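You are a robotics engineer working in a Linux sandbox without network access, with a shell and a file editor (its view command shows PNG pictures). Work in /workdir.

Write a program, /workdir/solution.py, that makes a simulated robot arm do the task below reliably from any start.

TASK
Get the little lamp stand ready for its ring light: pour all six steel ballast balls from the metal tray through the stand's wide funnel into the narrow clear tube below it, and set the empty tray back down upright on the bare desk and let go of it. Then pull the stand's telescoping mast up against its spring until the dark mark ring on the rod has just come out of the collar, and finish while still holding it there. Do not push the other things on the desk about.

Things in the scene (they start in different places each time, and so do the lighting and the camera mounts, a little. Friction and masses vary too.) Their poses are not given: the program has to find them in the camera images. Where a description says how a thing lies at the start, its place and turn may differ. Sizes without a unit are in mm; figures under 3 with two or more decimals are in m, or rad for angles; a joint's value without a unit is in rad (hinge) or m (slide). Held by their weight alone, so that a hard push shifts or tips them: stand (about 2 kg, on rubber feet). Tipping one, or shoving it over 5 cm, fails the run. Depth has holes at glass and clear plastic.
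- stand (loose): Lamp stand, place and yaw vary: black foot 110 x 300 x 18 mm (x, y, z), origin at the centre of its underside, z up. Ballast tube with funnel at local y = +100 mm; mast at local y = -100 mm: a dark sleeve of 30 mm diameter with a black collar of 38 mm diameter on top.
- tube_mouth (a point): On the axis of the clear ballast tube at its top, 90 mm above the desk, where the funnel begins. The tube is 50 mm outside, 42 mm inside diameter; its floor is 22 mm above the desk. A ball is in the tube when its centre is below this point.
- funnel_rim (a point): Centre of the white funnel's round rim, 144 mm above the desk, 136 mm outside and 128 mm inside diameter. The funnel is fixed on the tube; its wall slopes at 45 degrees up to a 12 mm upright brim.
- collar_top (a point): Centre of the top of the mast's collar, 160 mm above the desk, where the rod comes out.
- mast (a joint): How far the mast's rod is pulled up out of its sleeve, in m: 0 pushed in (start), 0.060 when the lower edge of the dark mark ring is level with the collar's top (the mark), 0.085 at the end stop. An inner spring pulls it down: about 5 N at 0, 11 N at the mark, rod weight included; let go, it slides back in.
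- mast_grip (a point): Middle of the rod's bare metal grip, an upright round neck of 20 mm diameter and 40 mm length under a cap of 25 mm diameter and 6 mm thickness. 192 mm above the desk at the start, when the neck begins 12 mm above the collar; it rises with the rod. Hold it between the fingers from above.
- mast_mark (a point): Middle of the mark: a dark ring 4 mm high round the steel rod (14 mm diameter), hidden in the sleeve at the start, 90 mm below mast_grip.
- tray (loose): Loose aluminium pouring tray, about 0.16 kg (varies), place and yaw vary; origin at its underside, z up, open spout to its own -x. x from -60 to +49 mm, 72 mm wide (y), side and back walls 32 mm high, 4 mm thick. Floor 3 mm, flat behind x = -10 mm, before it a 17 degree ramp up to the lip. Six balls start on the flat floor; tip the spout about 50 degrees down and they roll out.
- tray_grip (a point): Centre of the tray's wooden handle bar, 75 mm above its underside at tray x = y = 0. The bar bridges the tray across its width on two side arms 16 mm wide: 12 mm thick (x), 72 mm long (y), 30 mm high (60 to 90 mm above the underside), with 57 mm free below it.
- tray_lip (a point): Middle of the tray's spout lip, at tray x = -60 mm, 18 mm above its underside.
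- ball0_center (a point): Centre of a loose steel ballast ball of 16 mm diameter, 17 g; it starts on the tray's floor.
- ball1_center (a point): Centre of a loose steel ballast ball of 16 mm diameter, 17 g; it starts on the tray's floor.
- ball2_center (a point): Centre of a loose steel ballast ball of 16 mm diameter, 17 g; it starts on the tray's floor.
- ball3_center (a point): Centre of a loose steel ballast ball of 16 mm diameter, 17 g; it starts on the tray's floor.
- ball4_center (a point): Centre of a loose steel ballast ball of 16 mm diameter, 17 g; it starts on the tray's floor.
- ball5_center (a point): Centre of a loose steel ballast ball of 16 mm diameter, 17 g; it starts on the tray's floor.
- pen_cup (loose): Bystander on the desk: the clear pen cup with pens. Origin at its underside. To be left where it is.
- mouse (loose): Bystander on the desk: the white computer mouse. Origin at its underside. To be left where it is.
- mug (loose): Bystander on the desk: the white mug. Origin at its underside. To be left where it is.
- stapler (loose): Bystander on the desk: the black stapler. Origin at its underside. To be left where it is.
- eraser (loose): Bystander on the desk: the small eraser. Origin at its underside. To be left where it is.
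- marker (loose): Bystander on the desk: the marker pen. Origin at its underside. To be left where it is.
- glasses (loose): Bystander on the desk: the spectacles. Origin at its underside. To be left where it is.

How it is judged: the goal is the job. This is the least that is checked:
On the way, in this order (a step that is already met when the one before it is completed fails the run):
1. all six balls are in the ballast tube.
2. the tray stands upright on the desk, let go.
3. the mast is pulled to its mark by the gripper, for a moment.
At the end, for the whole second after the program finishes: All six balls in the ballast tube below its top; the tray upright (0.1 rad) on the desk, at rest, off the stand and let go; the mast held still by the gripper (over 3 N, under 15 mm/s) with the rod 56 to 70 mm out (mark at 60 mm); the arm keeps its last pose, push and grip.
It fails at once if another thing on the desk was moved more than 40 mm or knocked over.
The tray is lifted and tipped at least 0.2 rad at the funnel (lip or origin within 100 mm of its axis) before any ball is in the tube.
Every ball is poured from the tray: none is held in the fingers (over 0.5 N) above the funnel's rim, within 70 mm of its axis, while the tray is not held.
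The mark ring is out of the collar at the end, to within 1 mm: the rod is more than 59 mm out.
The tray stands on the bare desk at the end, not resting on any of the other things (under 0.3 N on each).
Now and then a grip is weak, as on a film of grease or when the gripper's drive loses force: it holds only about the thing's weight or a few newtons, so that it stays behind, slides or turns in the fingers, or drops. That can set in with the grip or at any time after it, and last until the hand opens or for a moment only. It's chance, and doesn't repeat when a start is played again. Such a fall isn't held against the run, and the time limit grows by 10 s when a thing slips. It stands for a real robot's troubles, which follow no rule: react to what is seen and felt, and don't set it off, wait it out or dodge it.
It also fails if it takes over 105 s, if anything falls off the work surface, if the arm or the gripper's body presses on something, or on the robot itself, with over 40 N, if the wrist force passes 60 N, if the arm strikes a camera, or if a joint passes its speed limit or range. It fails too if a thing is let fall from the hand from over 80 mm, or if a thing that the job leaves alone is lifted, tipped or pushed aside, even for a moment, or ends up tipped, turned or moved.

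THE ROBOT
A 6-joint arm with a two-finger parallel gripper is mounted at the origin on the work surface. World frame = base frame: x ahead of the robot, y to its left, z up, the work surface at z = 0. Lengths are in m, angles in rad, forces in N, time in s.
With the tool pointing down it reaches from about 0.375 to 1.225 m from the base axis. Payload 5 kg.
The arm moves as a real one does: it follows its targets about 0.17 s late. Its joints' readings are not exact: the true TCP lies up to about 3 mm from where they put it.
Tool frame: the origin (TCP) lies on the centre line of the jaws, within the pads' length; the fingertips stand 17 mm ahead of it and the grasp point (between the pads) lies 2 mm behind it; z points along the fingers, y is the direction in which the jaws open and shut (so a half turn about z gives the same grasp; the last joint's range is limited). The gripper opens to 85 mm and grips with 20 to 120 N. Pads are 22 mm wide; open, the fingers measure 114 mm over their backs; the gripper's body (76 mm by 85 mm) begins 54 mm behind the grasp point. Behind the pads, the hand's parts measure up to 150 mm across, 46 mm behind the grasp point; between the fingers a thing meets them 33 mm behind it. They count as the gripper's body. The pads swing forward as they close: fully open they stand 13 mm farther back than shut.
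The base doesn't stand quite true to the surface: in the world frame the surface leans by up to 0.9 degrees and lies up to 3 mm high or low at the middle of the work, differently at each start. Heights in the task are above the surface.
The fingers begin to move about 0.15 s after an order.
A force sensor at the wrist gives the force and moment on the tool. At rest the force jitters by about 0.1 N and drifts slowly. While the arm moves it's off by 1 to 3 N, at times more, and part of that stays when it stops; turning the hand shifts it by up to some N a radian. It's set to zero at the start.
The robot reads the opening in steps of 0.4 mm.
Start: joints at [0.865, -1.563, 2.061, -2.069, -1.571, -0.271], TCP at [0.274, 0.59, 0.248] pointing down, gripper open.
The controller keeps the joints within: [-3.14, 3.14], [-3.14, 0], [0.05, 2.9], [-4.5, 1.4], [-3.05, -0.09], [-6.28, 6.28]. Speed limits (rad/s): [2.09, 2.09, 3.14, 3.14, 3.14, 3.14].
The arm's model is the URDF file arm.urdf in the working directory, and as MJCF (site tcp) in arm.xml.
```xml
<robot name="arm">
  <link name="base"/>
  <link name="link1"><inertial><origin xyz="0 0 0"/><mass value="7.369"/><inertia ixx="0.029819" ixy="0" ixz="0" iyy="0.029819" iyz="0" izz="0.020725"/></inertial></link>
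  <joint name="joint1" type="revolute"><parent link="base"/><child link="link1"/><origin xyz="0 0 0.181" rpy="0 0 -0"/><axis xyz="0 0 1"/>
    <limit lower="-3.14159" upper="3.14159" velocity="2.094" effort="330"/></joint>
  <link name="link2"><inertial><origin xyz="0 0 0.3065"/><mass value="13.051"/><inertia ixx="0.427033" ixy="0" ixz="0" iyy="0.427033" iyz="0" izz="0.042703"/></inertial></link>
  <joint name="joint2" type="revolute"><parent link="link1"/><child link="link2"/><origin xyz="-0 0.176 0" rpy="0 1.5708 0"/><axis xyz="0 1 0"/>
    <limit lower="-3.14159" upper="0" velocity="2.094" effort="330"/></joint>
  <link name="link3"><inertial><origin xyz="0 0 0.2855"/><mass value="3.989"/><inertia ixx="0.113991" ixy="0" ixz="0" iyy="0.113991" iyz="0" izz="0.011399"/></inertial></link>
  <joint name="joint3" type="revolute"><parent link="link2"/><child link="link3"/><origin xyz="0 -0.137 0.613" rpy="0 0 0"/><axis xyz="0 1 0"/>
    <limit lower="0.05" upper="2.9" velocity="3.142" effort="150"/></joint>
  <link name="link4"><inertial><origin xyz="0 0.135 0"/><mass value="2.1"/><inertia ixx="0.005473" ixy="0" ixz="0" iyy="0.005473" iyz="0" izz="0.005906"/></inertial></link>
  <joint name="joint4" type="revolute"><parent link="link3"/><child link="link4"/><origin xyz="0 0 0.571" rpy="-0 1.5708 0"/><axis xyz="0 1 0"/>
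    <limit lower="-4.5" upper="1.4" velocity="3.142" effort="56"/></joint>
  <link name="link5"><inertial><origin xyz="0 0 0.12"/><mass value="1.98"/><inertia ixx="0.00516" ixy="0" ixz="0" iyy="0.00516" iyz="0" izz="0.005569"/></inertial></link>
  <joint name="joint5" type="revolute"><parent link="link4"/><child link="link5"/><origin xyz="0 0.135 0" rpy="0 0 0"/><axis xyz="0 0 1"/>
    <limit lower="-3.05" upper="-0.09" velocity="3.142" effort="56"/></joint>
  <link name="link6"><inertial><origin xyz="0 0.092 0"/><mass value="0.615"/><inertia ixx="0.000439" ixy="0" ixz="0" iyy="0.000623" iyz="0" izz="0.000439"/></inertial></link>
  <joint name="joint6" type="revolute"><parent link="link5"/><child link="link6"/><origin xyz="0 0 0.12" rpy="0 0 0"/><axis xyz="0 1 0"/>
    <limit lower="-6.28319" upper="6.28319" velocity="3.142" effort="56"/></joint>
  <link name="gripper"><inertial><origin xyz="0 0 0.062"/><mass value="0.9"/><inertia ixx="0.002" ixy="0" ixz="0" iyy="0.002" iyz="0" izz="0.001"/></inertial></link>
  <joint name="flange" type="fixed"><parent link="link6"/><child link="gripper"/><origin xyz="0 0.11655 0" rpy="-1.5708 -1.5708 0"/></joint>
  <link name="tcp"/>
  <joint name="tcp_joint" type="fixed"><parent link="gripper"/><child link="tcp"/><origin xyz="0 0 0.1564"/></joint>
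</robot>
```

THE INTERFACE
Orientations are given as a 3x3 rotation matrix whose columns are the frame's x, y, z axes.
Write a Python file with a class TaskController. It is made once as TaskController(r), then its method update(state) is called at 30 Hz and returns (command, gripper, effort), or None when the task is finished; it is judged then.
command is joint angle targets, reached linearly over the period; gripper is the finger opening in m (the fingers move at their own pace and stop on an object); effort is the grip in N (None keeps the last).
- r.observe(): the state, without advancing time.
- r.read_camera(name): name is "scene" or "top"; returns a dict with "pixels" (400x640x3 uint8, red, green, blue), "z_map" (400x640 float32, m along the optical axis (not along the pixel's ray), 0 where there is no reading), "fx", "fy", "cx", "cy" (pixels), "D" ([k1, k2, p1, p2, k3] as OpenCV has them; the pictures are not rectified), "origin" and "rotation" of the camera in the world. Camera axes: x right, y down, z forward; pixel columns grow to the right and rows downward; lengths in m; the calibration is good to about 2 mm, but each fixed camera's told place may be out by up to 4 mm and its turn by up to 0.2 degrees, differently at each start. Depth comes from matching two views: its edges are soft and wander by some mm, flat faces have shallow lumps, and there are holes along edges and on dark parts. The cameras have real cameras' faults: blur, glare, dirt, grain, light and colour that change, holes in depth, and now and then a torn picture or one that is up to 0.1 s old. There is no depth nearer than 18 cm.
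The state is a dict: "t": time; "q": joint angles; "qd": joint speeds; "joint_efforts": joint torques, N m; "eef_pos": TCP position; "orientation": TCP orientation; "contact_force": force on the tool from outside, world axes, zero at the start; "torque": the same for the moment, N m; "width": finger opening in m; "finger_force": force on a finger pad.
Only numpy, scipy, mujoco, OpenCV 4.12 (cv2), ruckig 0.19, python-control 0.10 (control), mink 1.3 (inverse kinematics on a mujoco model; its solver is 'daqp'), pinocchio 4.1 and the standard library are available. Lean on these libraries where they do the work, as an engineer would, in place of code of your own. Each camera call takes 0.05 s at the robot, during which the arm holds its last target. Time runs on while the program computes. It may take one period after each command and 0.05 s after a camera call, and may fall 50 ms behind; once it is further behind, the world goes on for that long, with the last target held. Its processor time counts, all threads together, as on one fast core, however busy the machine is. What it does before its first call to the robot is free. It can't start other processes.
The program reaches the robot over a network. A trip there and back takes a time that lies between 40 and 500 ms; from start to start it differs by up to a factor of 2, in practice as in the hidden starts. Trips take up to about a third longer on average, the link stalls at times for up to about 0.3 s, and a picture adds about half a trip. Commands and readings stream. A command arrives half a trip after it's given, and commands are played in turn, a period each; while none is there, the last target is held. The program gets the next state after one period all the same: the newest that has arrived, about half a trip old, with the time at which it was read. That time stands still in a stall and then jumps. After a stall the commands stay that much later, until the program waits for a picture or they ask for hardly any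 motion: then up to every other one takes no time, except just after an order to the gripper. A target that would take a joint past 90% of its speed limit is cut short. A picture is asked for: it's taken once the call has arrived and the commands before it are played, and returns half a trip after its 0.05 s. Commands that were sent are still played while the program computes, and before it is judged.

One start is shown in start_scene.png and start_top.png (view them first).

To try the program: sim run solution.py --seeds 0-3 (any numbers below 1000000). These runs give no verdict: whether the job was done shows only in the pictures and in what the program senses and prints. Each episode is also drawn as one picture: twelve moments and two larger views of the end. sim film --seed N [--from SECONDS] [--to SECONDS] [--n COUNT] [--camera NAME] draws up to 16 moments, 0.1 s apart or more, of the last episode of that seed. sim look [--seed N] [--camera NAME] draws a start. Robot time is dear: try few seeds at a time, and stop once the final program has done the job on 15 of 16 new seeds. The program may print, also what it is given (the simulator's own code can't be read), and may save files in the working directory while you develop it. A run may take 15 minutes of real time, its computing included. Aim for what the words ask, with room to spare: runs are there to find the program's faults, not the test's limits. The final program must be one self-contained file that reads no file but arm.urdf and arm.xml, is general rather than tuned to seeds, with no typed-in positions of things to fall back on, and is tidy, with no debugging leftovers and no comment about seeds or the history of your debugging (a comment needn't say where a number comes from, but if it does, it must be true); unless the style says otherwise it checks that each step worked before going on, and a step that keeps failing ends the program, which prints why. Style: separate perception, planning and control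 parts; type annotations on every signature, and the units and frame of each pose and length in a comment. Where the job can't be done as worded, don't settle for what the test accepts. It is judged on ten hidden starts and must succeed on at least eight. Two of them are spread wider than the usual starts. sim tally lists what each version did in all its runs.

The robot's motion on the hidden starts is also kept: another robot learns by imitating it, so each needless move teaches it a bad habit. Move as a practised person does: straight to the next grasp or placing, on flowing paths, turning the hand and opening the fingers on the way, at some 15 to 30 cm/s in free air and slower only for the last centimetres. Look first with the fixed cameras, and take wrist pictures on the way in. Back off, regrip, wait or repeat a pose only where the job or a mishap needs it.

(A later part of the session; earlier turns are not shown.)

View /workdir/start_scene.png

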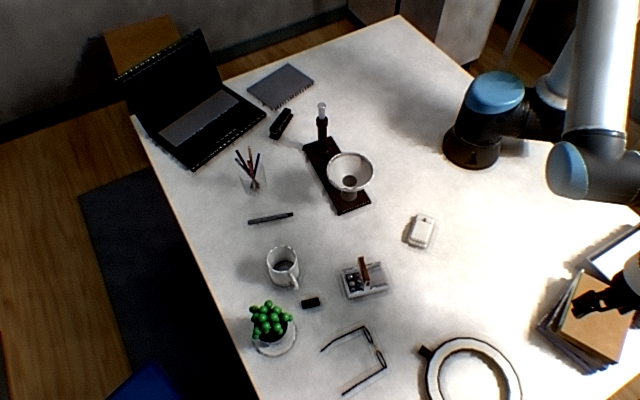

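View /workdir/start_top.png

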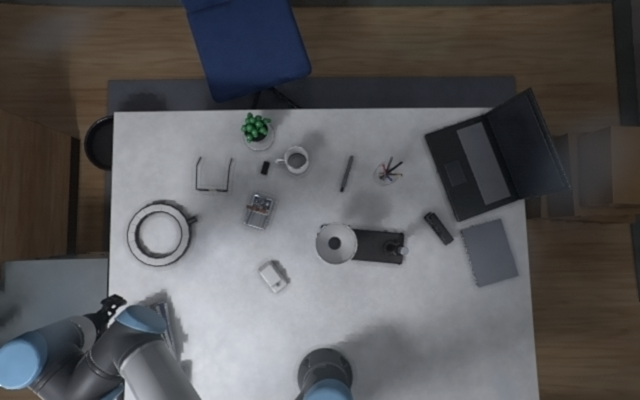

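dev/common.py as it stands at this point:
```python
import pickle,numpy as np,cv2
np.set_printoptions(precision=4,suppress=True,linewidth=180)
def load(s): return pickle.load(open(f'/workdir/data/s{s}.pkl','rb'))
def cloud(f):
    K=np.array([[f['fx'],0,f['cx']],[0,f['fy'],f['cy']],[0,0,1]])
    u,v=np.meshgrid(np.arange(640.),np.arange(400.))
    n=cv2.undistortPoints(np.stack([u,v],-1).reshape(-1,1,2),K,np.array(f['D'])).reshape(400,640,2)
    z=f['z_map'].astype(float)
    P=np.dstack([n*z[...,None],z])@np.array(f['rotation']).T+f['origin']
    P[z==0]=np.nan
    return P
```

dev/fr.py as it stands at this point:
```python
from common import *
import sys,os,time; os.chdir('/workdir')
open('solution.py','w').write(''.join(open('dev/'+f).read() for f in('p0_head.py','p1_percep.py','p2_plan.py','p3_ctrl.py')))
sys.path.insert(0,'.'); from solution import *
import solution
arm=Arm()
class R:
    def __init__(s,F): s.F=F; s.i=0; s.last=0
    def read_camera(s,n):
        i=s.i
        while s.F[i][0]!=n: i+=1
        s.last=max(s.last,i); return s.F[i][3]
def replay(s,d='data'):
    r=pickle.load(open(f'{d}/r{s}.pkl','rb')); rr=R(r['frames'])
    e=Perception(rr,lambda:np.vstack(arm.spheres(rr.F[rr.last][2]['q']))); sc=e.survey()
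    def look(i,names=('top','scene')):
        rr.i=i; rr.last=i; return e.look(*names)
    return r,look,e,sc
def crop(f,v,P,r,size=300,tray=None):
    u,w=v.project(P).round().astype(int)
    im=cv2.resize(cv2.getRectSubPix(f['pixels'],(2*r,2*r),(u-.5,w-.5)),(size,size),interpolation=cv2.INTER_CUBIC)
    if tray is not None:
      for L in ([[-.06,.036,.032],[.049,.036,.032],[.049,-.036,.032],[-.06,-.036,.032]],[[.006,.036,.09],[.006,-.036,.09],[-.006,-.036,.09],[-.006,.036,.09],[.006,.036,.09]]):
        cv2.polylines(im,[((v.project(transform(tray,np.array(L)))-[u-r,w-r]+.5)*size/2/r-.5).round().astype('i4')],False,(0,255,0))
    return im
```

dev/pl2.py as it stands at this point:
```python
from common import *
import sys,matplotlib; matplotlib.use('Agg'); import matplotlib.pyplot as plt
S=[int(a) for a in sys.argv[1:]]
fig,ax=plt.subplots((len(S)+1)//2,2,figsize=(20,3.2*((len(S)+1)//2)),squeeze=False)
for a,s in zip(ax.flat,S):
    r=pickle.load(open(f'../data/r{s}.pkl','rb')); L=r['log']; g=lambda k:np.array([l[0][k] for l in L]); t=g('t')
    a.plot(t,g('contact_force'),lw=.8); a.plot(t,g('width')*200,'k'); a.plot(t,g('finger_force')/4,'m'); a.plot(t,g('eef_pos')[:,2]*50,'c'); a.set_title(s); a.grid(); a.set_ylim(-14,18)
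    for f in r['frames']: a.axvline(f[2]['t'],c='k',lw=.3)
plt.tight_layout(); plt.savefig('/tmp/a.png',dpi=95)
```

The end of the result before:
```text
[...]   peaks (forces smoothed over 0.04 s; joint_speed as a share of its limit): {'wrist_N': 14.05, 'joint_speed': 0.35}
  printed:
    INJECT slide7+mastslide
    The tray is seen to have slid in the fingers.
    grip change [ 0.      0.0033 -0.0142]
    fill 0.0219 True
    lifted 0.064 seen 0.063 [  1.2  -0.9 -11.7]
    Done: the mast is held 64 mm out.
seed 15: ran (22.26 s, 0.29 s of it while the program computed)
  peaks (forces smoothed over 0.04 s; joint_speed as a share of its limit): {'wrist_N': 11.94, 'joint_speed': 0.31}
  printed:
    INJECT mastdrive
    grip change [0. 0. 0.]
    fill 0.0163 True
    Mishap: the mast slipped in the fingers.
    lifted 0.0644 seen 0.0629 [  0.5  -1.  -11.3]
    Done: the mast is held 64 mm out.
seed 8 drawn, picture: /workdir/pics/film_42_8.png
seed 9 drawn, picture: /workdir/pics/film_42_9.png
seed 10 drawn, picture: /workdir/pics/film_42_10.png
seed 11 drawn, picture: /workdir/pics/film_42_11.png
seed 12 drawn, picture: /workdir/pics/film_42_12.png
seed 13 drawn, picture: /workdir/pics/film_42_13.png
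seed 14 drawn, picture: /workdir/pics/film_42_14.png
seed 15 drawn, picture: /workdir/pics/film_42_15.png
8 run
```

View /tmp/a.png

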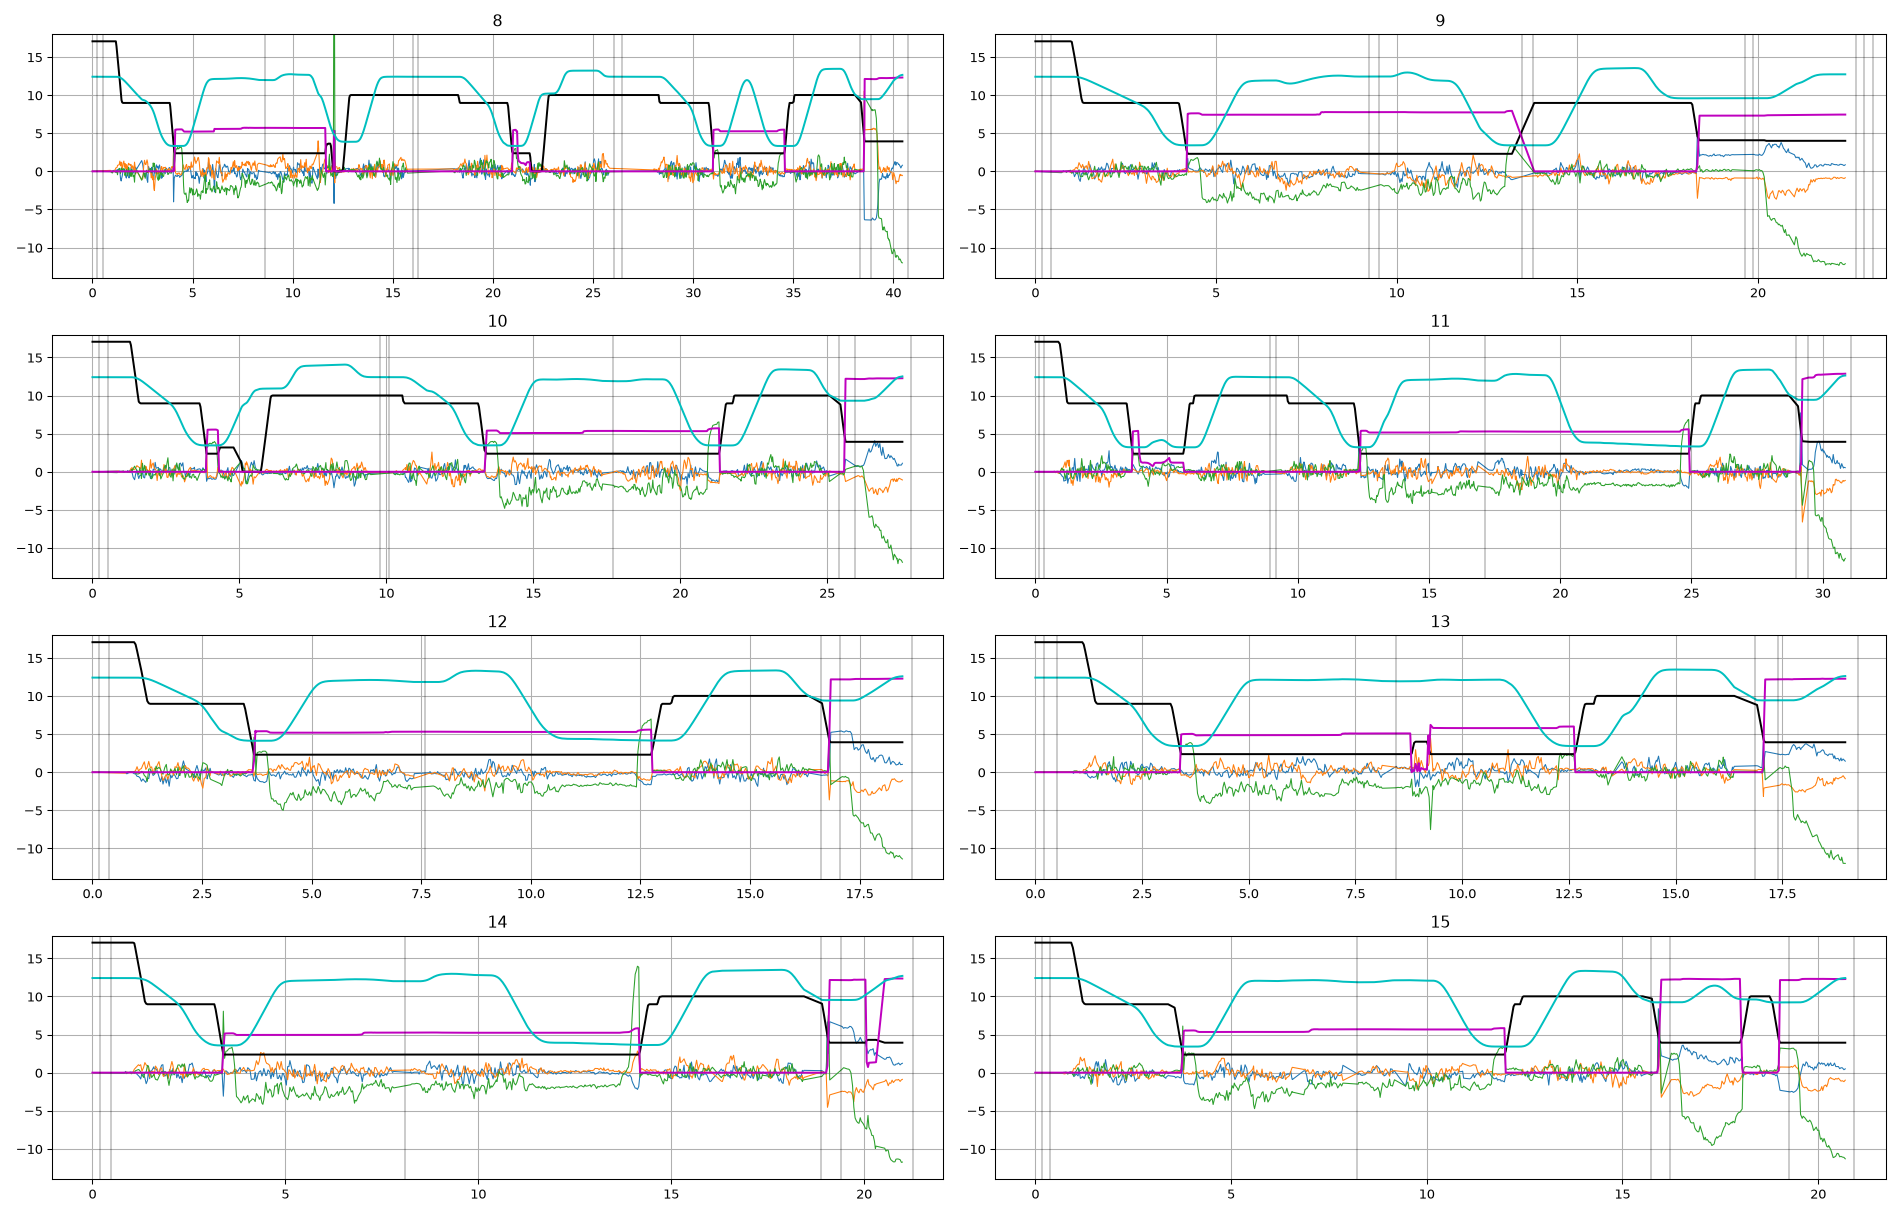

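```bash
cd /workdir; sim film --seed 9 --from 8.0 --to 12.74 --n 16 --camera scene; ls data | grep run_; python - <<'E'
import sys; sys.path.insert(0,'dev')
from common import *
for s,a,b in((11,3.6,4.5),(8,11.8,12.3),(13,8.7,9.5)):
  L=pickle.load(open(f'data/r{s}.pkl','rb'))['log']; print(s)
  for st,o,p in L[::1]:
    if a<st['t']<b: print('%.3f z%.4f F%.1f w%.4f ff%.1f'%(st['t'],st['eef_pos'][2],st['contact_force'][2],st['width'],st['finger_force']),o[1:])
E
```

```text
picture: /workdir/pics/part_0_9.png
11
3.633 z0.0643 F0.0 w0.0230 ff0.0 (0.0, 20.0)
3.667 z0.0643 F0.2 w0.0178 ff0.0 (0.0, 20.0)
3.675 z0.0643 F0.1 w0.0167 ff0.6 (0.0, 20.0)
3.717 z0.0643 F2.2 w0.0119 ff21.2 (0.0, 20.0)
3.717 z0.0643 F2.2 w0.0119 ff21.2 (0.0, 20.0)
3.717 z0.0643 F2.2 w0.0119 ff21.2 (0.0, 20.0)
3.717 z0.0643 F2.2 w0.0119 ff21.2 (0.0, 20.0)
3.717 z0.0643 F2.2 w0.0119 ff21.2 (0.0, 20.0)
3.717 z0.0643 F2.2 w0.0119 ff21.2 (0.0, 20.0)
3.917 z0.0643 F2.2 w0.0119 ff21.5 (0.0, 20.0)
3.967 z0.0643 F0.8 w0.0119 ff8.8 (0.0, 20.0)
4.008 z0.0643 F0.7 w0.0119 ff5.5 (0.0, 20.0)
4.033 z0.0643 F0.7 w0.0119 ff5.1 (0.0, 20.0)
4.067 z0.0643 F0.7 w0.0119 ff4.9 (0.0, 20.0)
4.100 z0.0643 F-0.3 w0.0119 ff4.8 (0.0, 20.0)
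4.125 z0.0643 F-0.3 w0.0119 ff4.8 (0.0, 20.0)
4.150 z0.0644 F-0.5 w0.0119 ff4.9 (0.0, 20.0)
4.200 z0.0648 F-1.0 w0.0119 ff4.8 (0.0, 20.0)
4.233 z0.0655 F-0.9 w0.0119 ff4.7 (0.0, 20.0)
4.267 z0.0665 F-1.2 w0.0119 ff4.7 (0.0, 20.0)
4.300 z0.0680 F-1.9 w0.0119 ff4.6 (0.0, 20.0)
4.333 z0.0698 F-1.1 w0.0119 ff4.3 (0.0, 20.0)
4.358 z0.0713 F-0.7 w0.0119 ff4.1 (0.0, 20.0)
4.400 z0.0738 F0.2 w0.0119 ff3.7 (0.0, 20.0)
4.433 z0.0755 F0.1 w0.0119 ff3.3 (0.0, 20.0)
4.467 z0.0769 F0.5 w0.0119 ff3.0 (0.0, 20.0)
8
11.833 z0.1270 F2.3 w0.0182 ff0.2 (0.0, 20.0)
11.867 z0.1214 F-0.0 w0.0182 ff0.0 (0.0, 20.0)
11.875 z0.1200 F0.4 w0.0182 ff0.0 (0.0, 20.0)
11.908 z0.1148 F-0.6 w0.0167 ff0.0 (0.0, 20.0)
11.967 z0.1068 F-0.3 w0.0085 ff0.0 (0.0, 20.0)
12.008 z0.1018 F-0.7 w0.0022 ff0.0 (0.05, 20.0)
12.033 z0.0992 F3.5 w0.0004 ff2.6 (0.05, 20.0)
12.067 z0.0963 F40.9 w0.0000 ff21.2 (0.05, 20.0)
12.100 z0.0943 F9.6 w0.0000 ff1.7 (0.05, 20.0)
12.117 z0.0928 F-0.4 w0.0000 ff0.0 (0.05, 20.0)
12.142 z0.0903 F-0.6 w0.0000 ff0.0 (0.05, 20.0)
12.208 z0.0850 F-0.5 w0.0000 ff0.0 (0.05, 20.0)
12.233 z0.0836 F-0.5 w0.0000 ff0.0 (0.05, 20.0)
12.267 z0.0820 F-0.1 w0.0000 ff0.0 (0.05, 20.0)
13
8.708 z0.2387 F-1.9 w0.0119 ff20.4 (0.02, 20.0)
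8.750 z0.2387 F-1.9 w0.0119 ff20.4 (0.02, 20.0)
8.783 z0.2387 F-2.0 w0.0119 ff20.4 (0.02, 20.0)
8.817 z0.2387 F-0.9 w0.0122 ff0.0 (0.02, 20.0)
8.842 z0.2387 F-3.1 w0.0152 ff0.8 (0.0, 20.0)
8.875 z0.2387 F-2.5 w0.0193 ff0.6 (0.0, 20.0)
8.908 z0.2387 F-3.2 w0.0200 ff4.4 (0.0, 20.0)
8.950 z0.2388 F-2.8 w0.0200 ff0.5 (0.0, 20.0)
8.983 z0.2389 F-3.2 w0.0200 ff4.8 (0.0, 20.0)
9.000 z0.2390 F-2.2 w0.0200 ff1.1 (0.0, 20.0)
9.008 z0.2390 F-2.1 w0.0200 ff0.5 (0.0, 20.0)
9.042 z0.2393 F-2.9 w0.0200 ff2.2 (0.0, 20.0)
9.100 z0.2398 F-2.2 w0.0200 ff1.5 (0.0, 20.0)
9.142 z0.2402 F-1.9 w0.0200 ff1.6 (0.0, 20.0)
9.175 z0.2405 F-2.0 w0.0200 ff1.3 (0.0, 20.0)
9.208 z0.2409 F-2.8 w0.0167 ff19.3 (0.0, 20.0)
9.225 z0.2410 F-3.3 w0.0145 ff9.7 (0.0, 20.0)
9.258 z0.2415 F-7.5 w0.0119 ff24.9 (0.0, 20.0)
9.317 z0.2421 F-1.8 w0.0119 ff23.2 (0.0, 20.0)
9.333 z0.2422 F-2.3 w0.0119 ff23.2 (0.0, 20.0)
9.358 z0.2424 F-1.9 w0.0119 ff23.2 (0.0, 20.0)
9.417 z0.2427 F-1.4 w0.0119 ff23.2 (0.0, 20.0)
9.450 z0.2429 F-0.9 w0.0119 ff23.2 (0.0, 20.0)
9.483 z0.2429 F-1.6 w0.0119 ff23.2 (0.0, 20.0)
```

View /workdir/pics/part_0_9.png

View /workdir/pics/film_42_9.png

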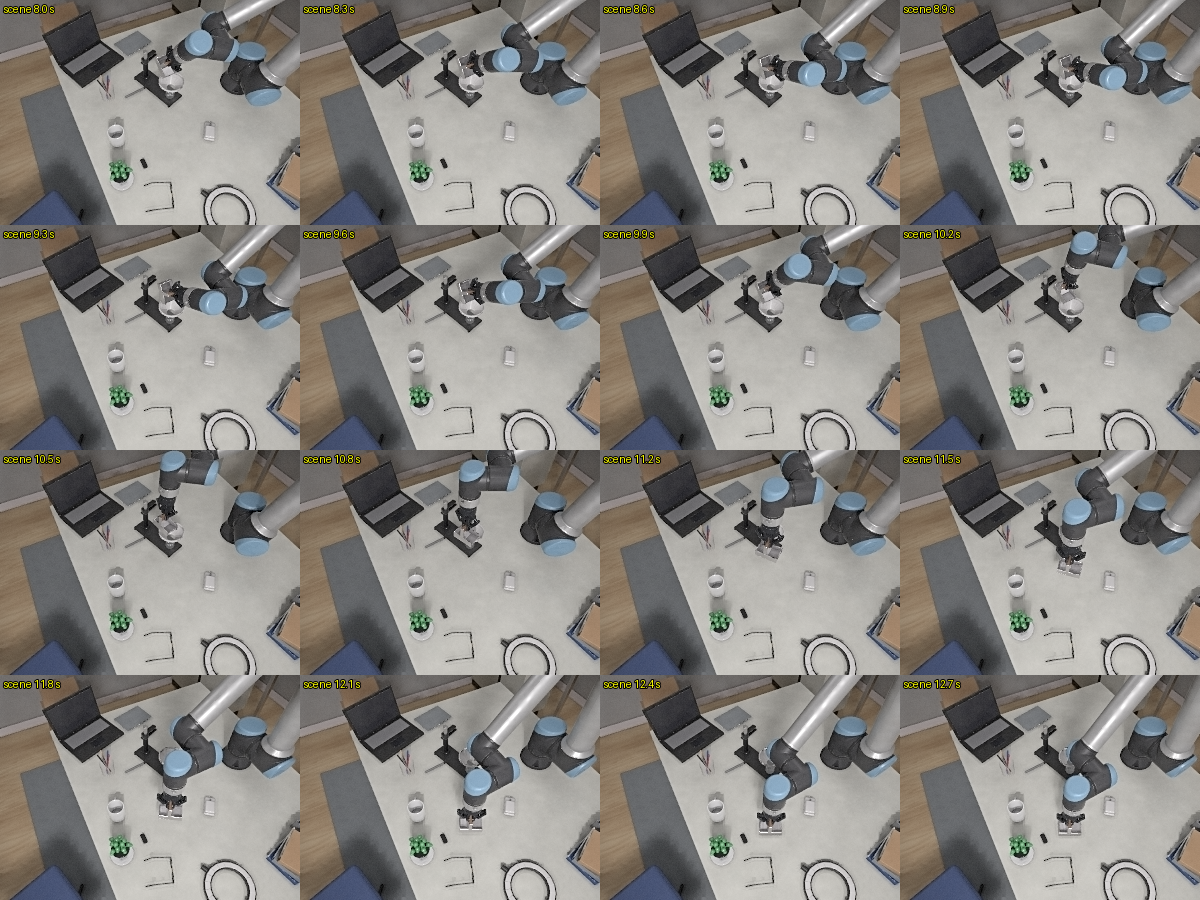

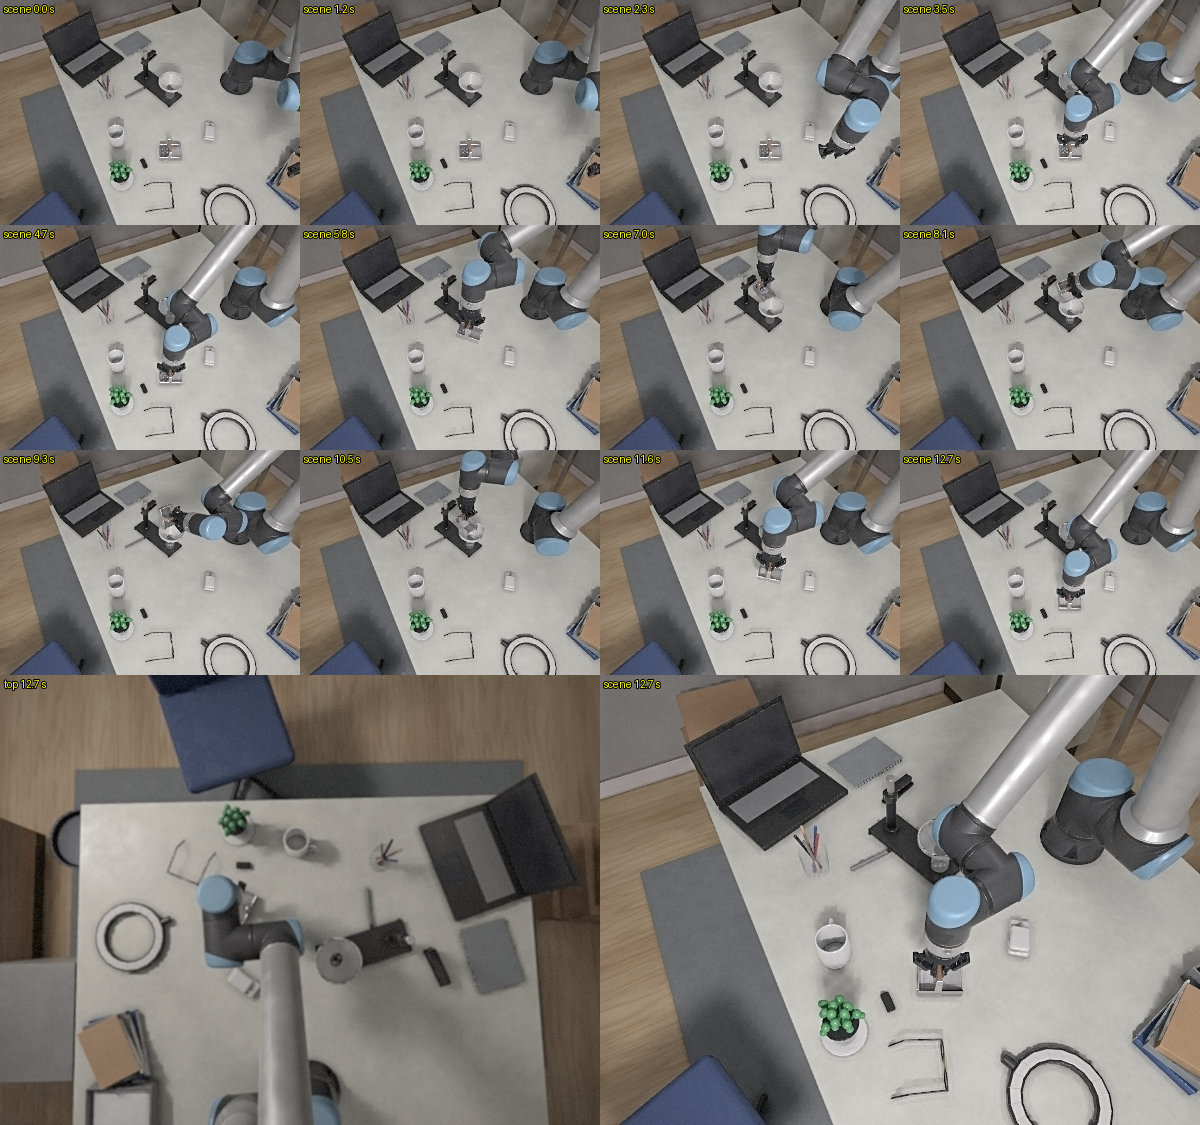

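```bash
cd /workdir/dev; cat > t3.py <<'E'
from fr import *
q=lambda p:np.r_[p[:3,3]*1000,np.degrees(place_of(p,0)[3:])].round(1)
ims=[]
for s in range(10):
    r,look,e,sc=replay(s,'data0'); F=r['frames']; e.tray_model.loaded=False
    V=look(4,('scene','top')); o=[]
    for vs in (V[:1],V):
      for free in([0,1,2],[0,1,2,5]):
        for dz in (0.,.006):
          g=sc.tray@make_pose([0,0,dz]); t=time.time()
          W=[TrayWindow(v,[g],e.tray_model) for v in vs]
          p,m=fit_tray(W,g,free); o.append(q(np.linalg.inv(sc.tray)@p)[2]); t=time.time()-t
    print(s,np.array(o),[int(w.measured.sum()) for w in W],round(m,2),round(t,2))
    im=crop(F[4][3],V[0],sc.tray[:3,3]+[0,0,.04],35,300,p); ims.append(im)
cv2.imwrite('/tmp/a.png',np.vstack([np.hstack(ims[:5]),np.hstack(ims[5:])])[...,::-1])
E
OMP_NUM_THREADS=1 python t3.py
```

View /tmp/a.png

```text
0 [1.9 1.7 1.4 1.3 1.4 1.1 1.4 1.3] [897, 350] 0.23 0.17
1 [0.7 0.7 1.1 1.1 0.  0.8 0.5 1.2] [1350, 427] 0.27 0.44
2 [ 1.2  1.   0.7  1.1 -0.6 -0.2 -0.6 -0.5] [1090, 351] 0.31 0.27
3 [-1.  -0.6  0.5 -0.  -1.  -1.1 -0.7  0.2] [1191, 223] 0.19 0.29
4 [-1.3 -1.2 -1.6 -1.5 -1.  -1.2 -1.6 -1.4] [1018, 419] 0.24 0.26
5 [-1.3 -1.8 -1.9 -1.9 -0.3 -0.5 -0.1 -0.4] [1064, 494] 0.38 0.28
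6 [-1.2 -1.   1.3  0.4 -1.3 -0.6  0.5  0.5] [1125, 281] 0.23 0.4
7 [-1.4 -1.7  1.7  0.5 -1.  -2.   1.1  1. ] [1210, 230] 0.19 0.51
8 [ 2.3  1.2  0.4  0.7  0.7  0.8 -1.9  0.1] [1278, 292] 0.31 0.25
9 [-1.2 -2.  -1.6 -1.7  0.4  0.2 -0.5  0.1] [1186, 230] 0.22 0.23
```

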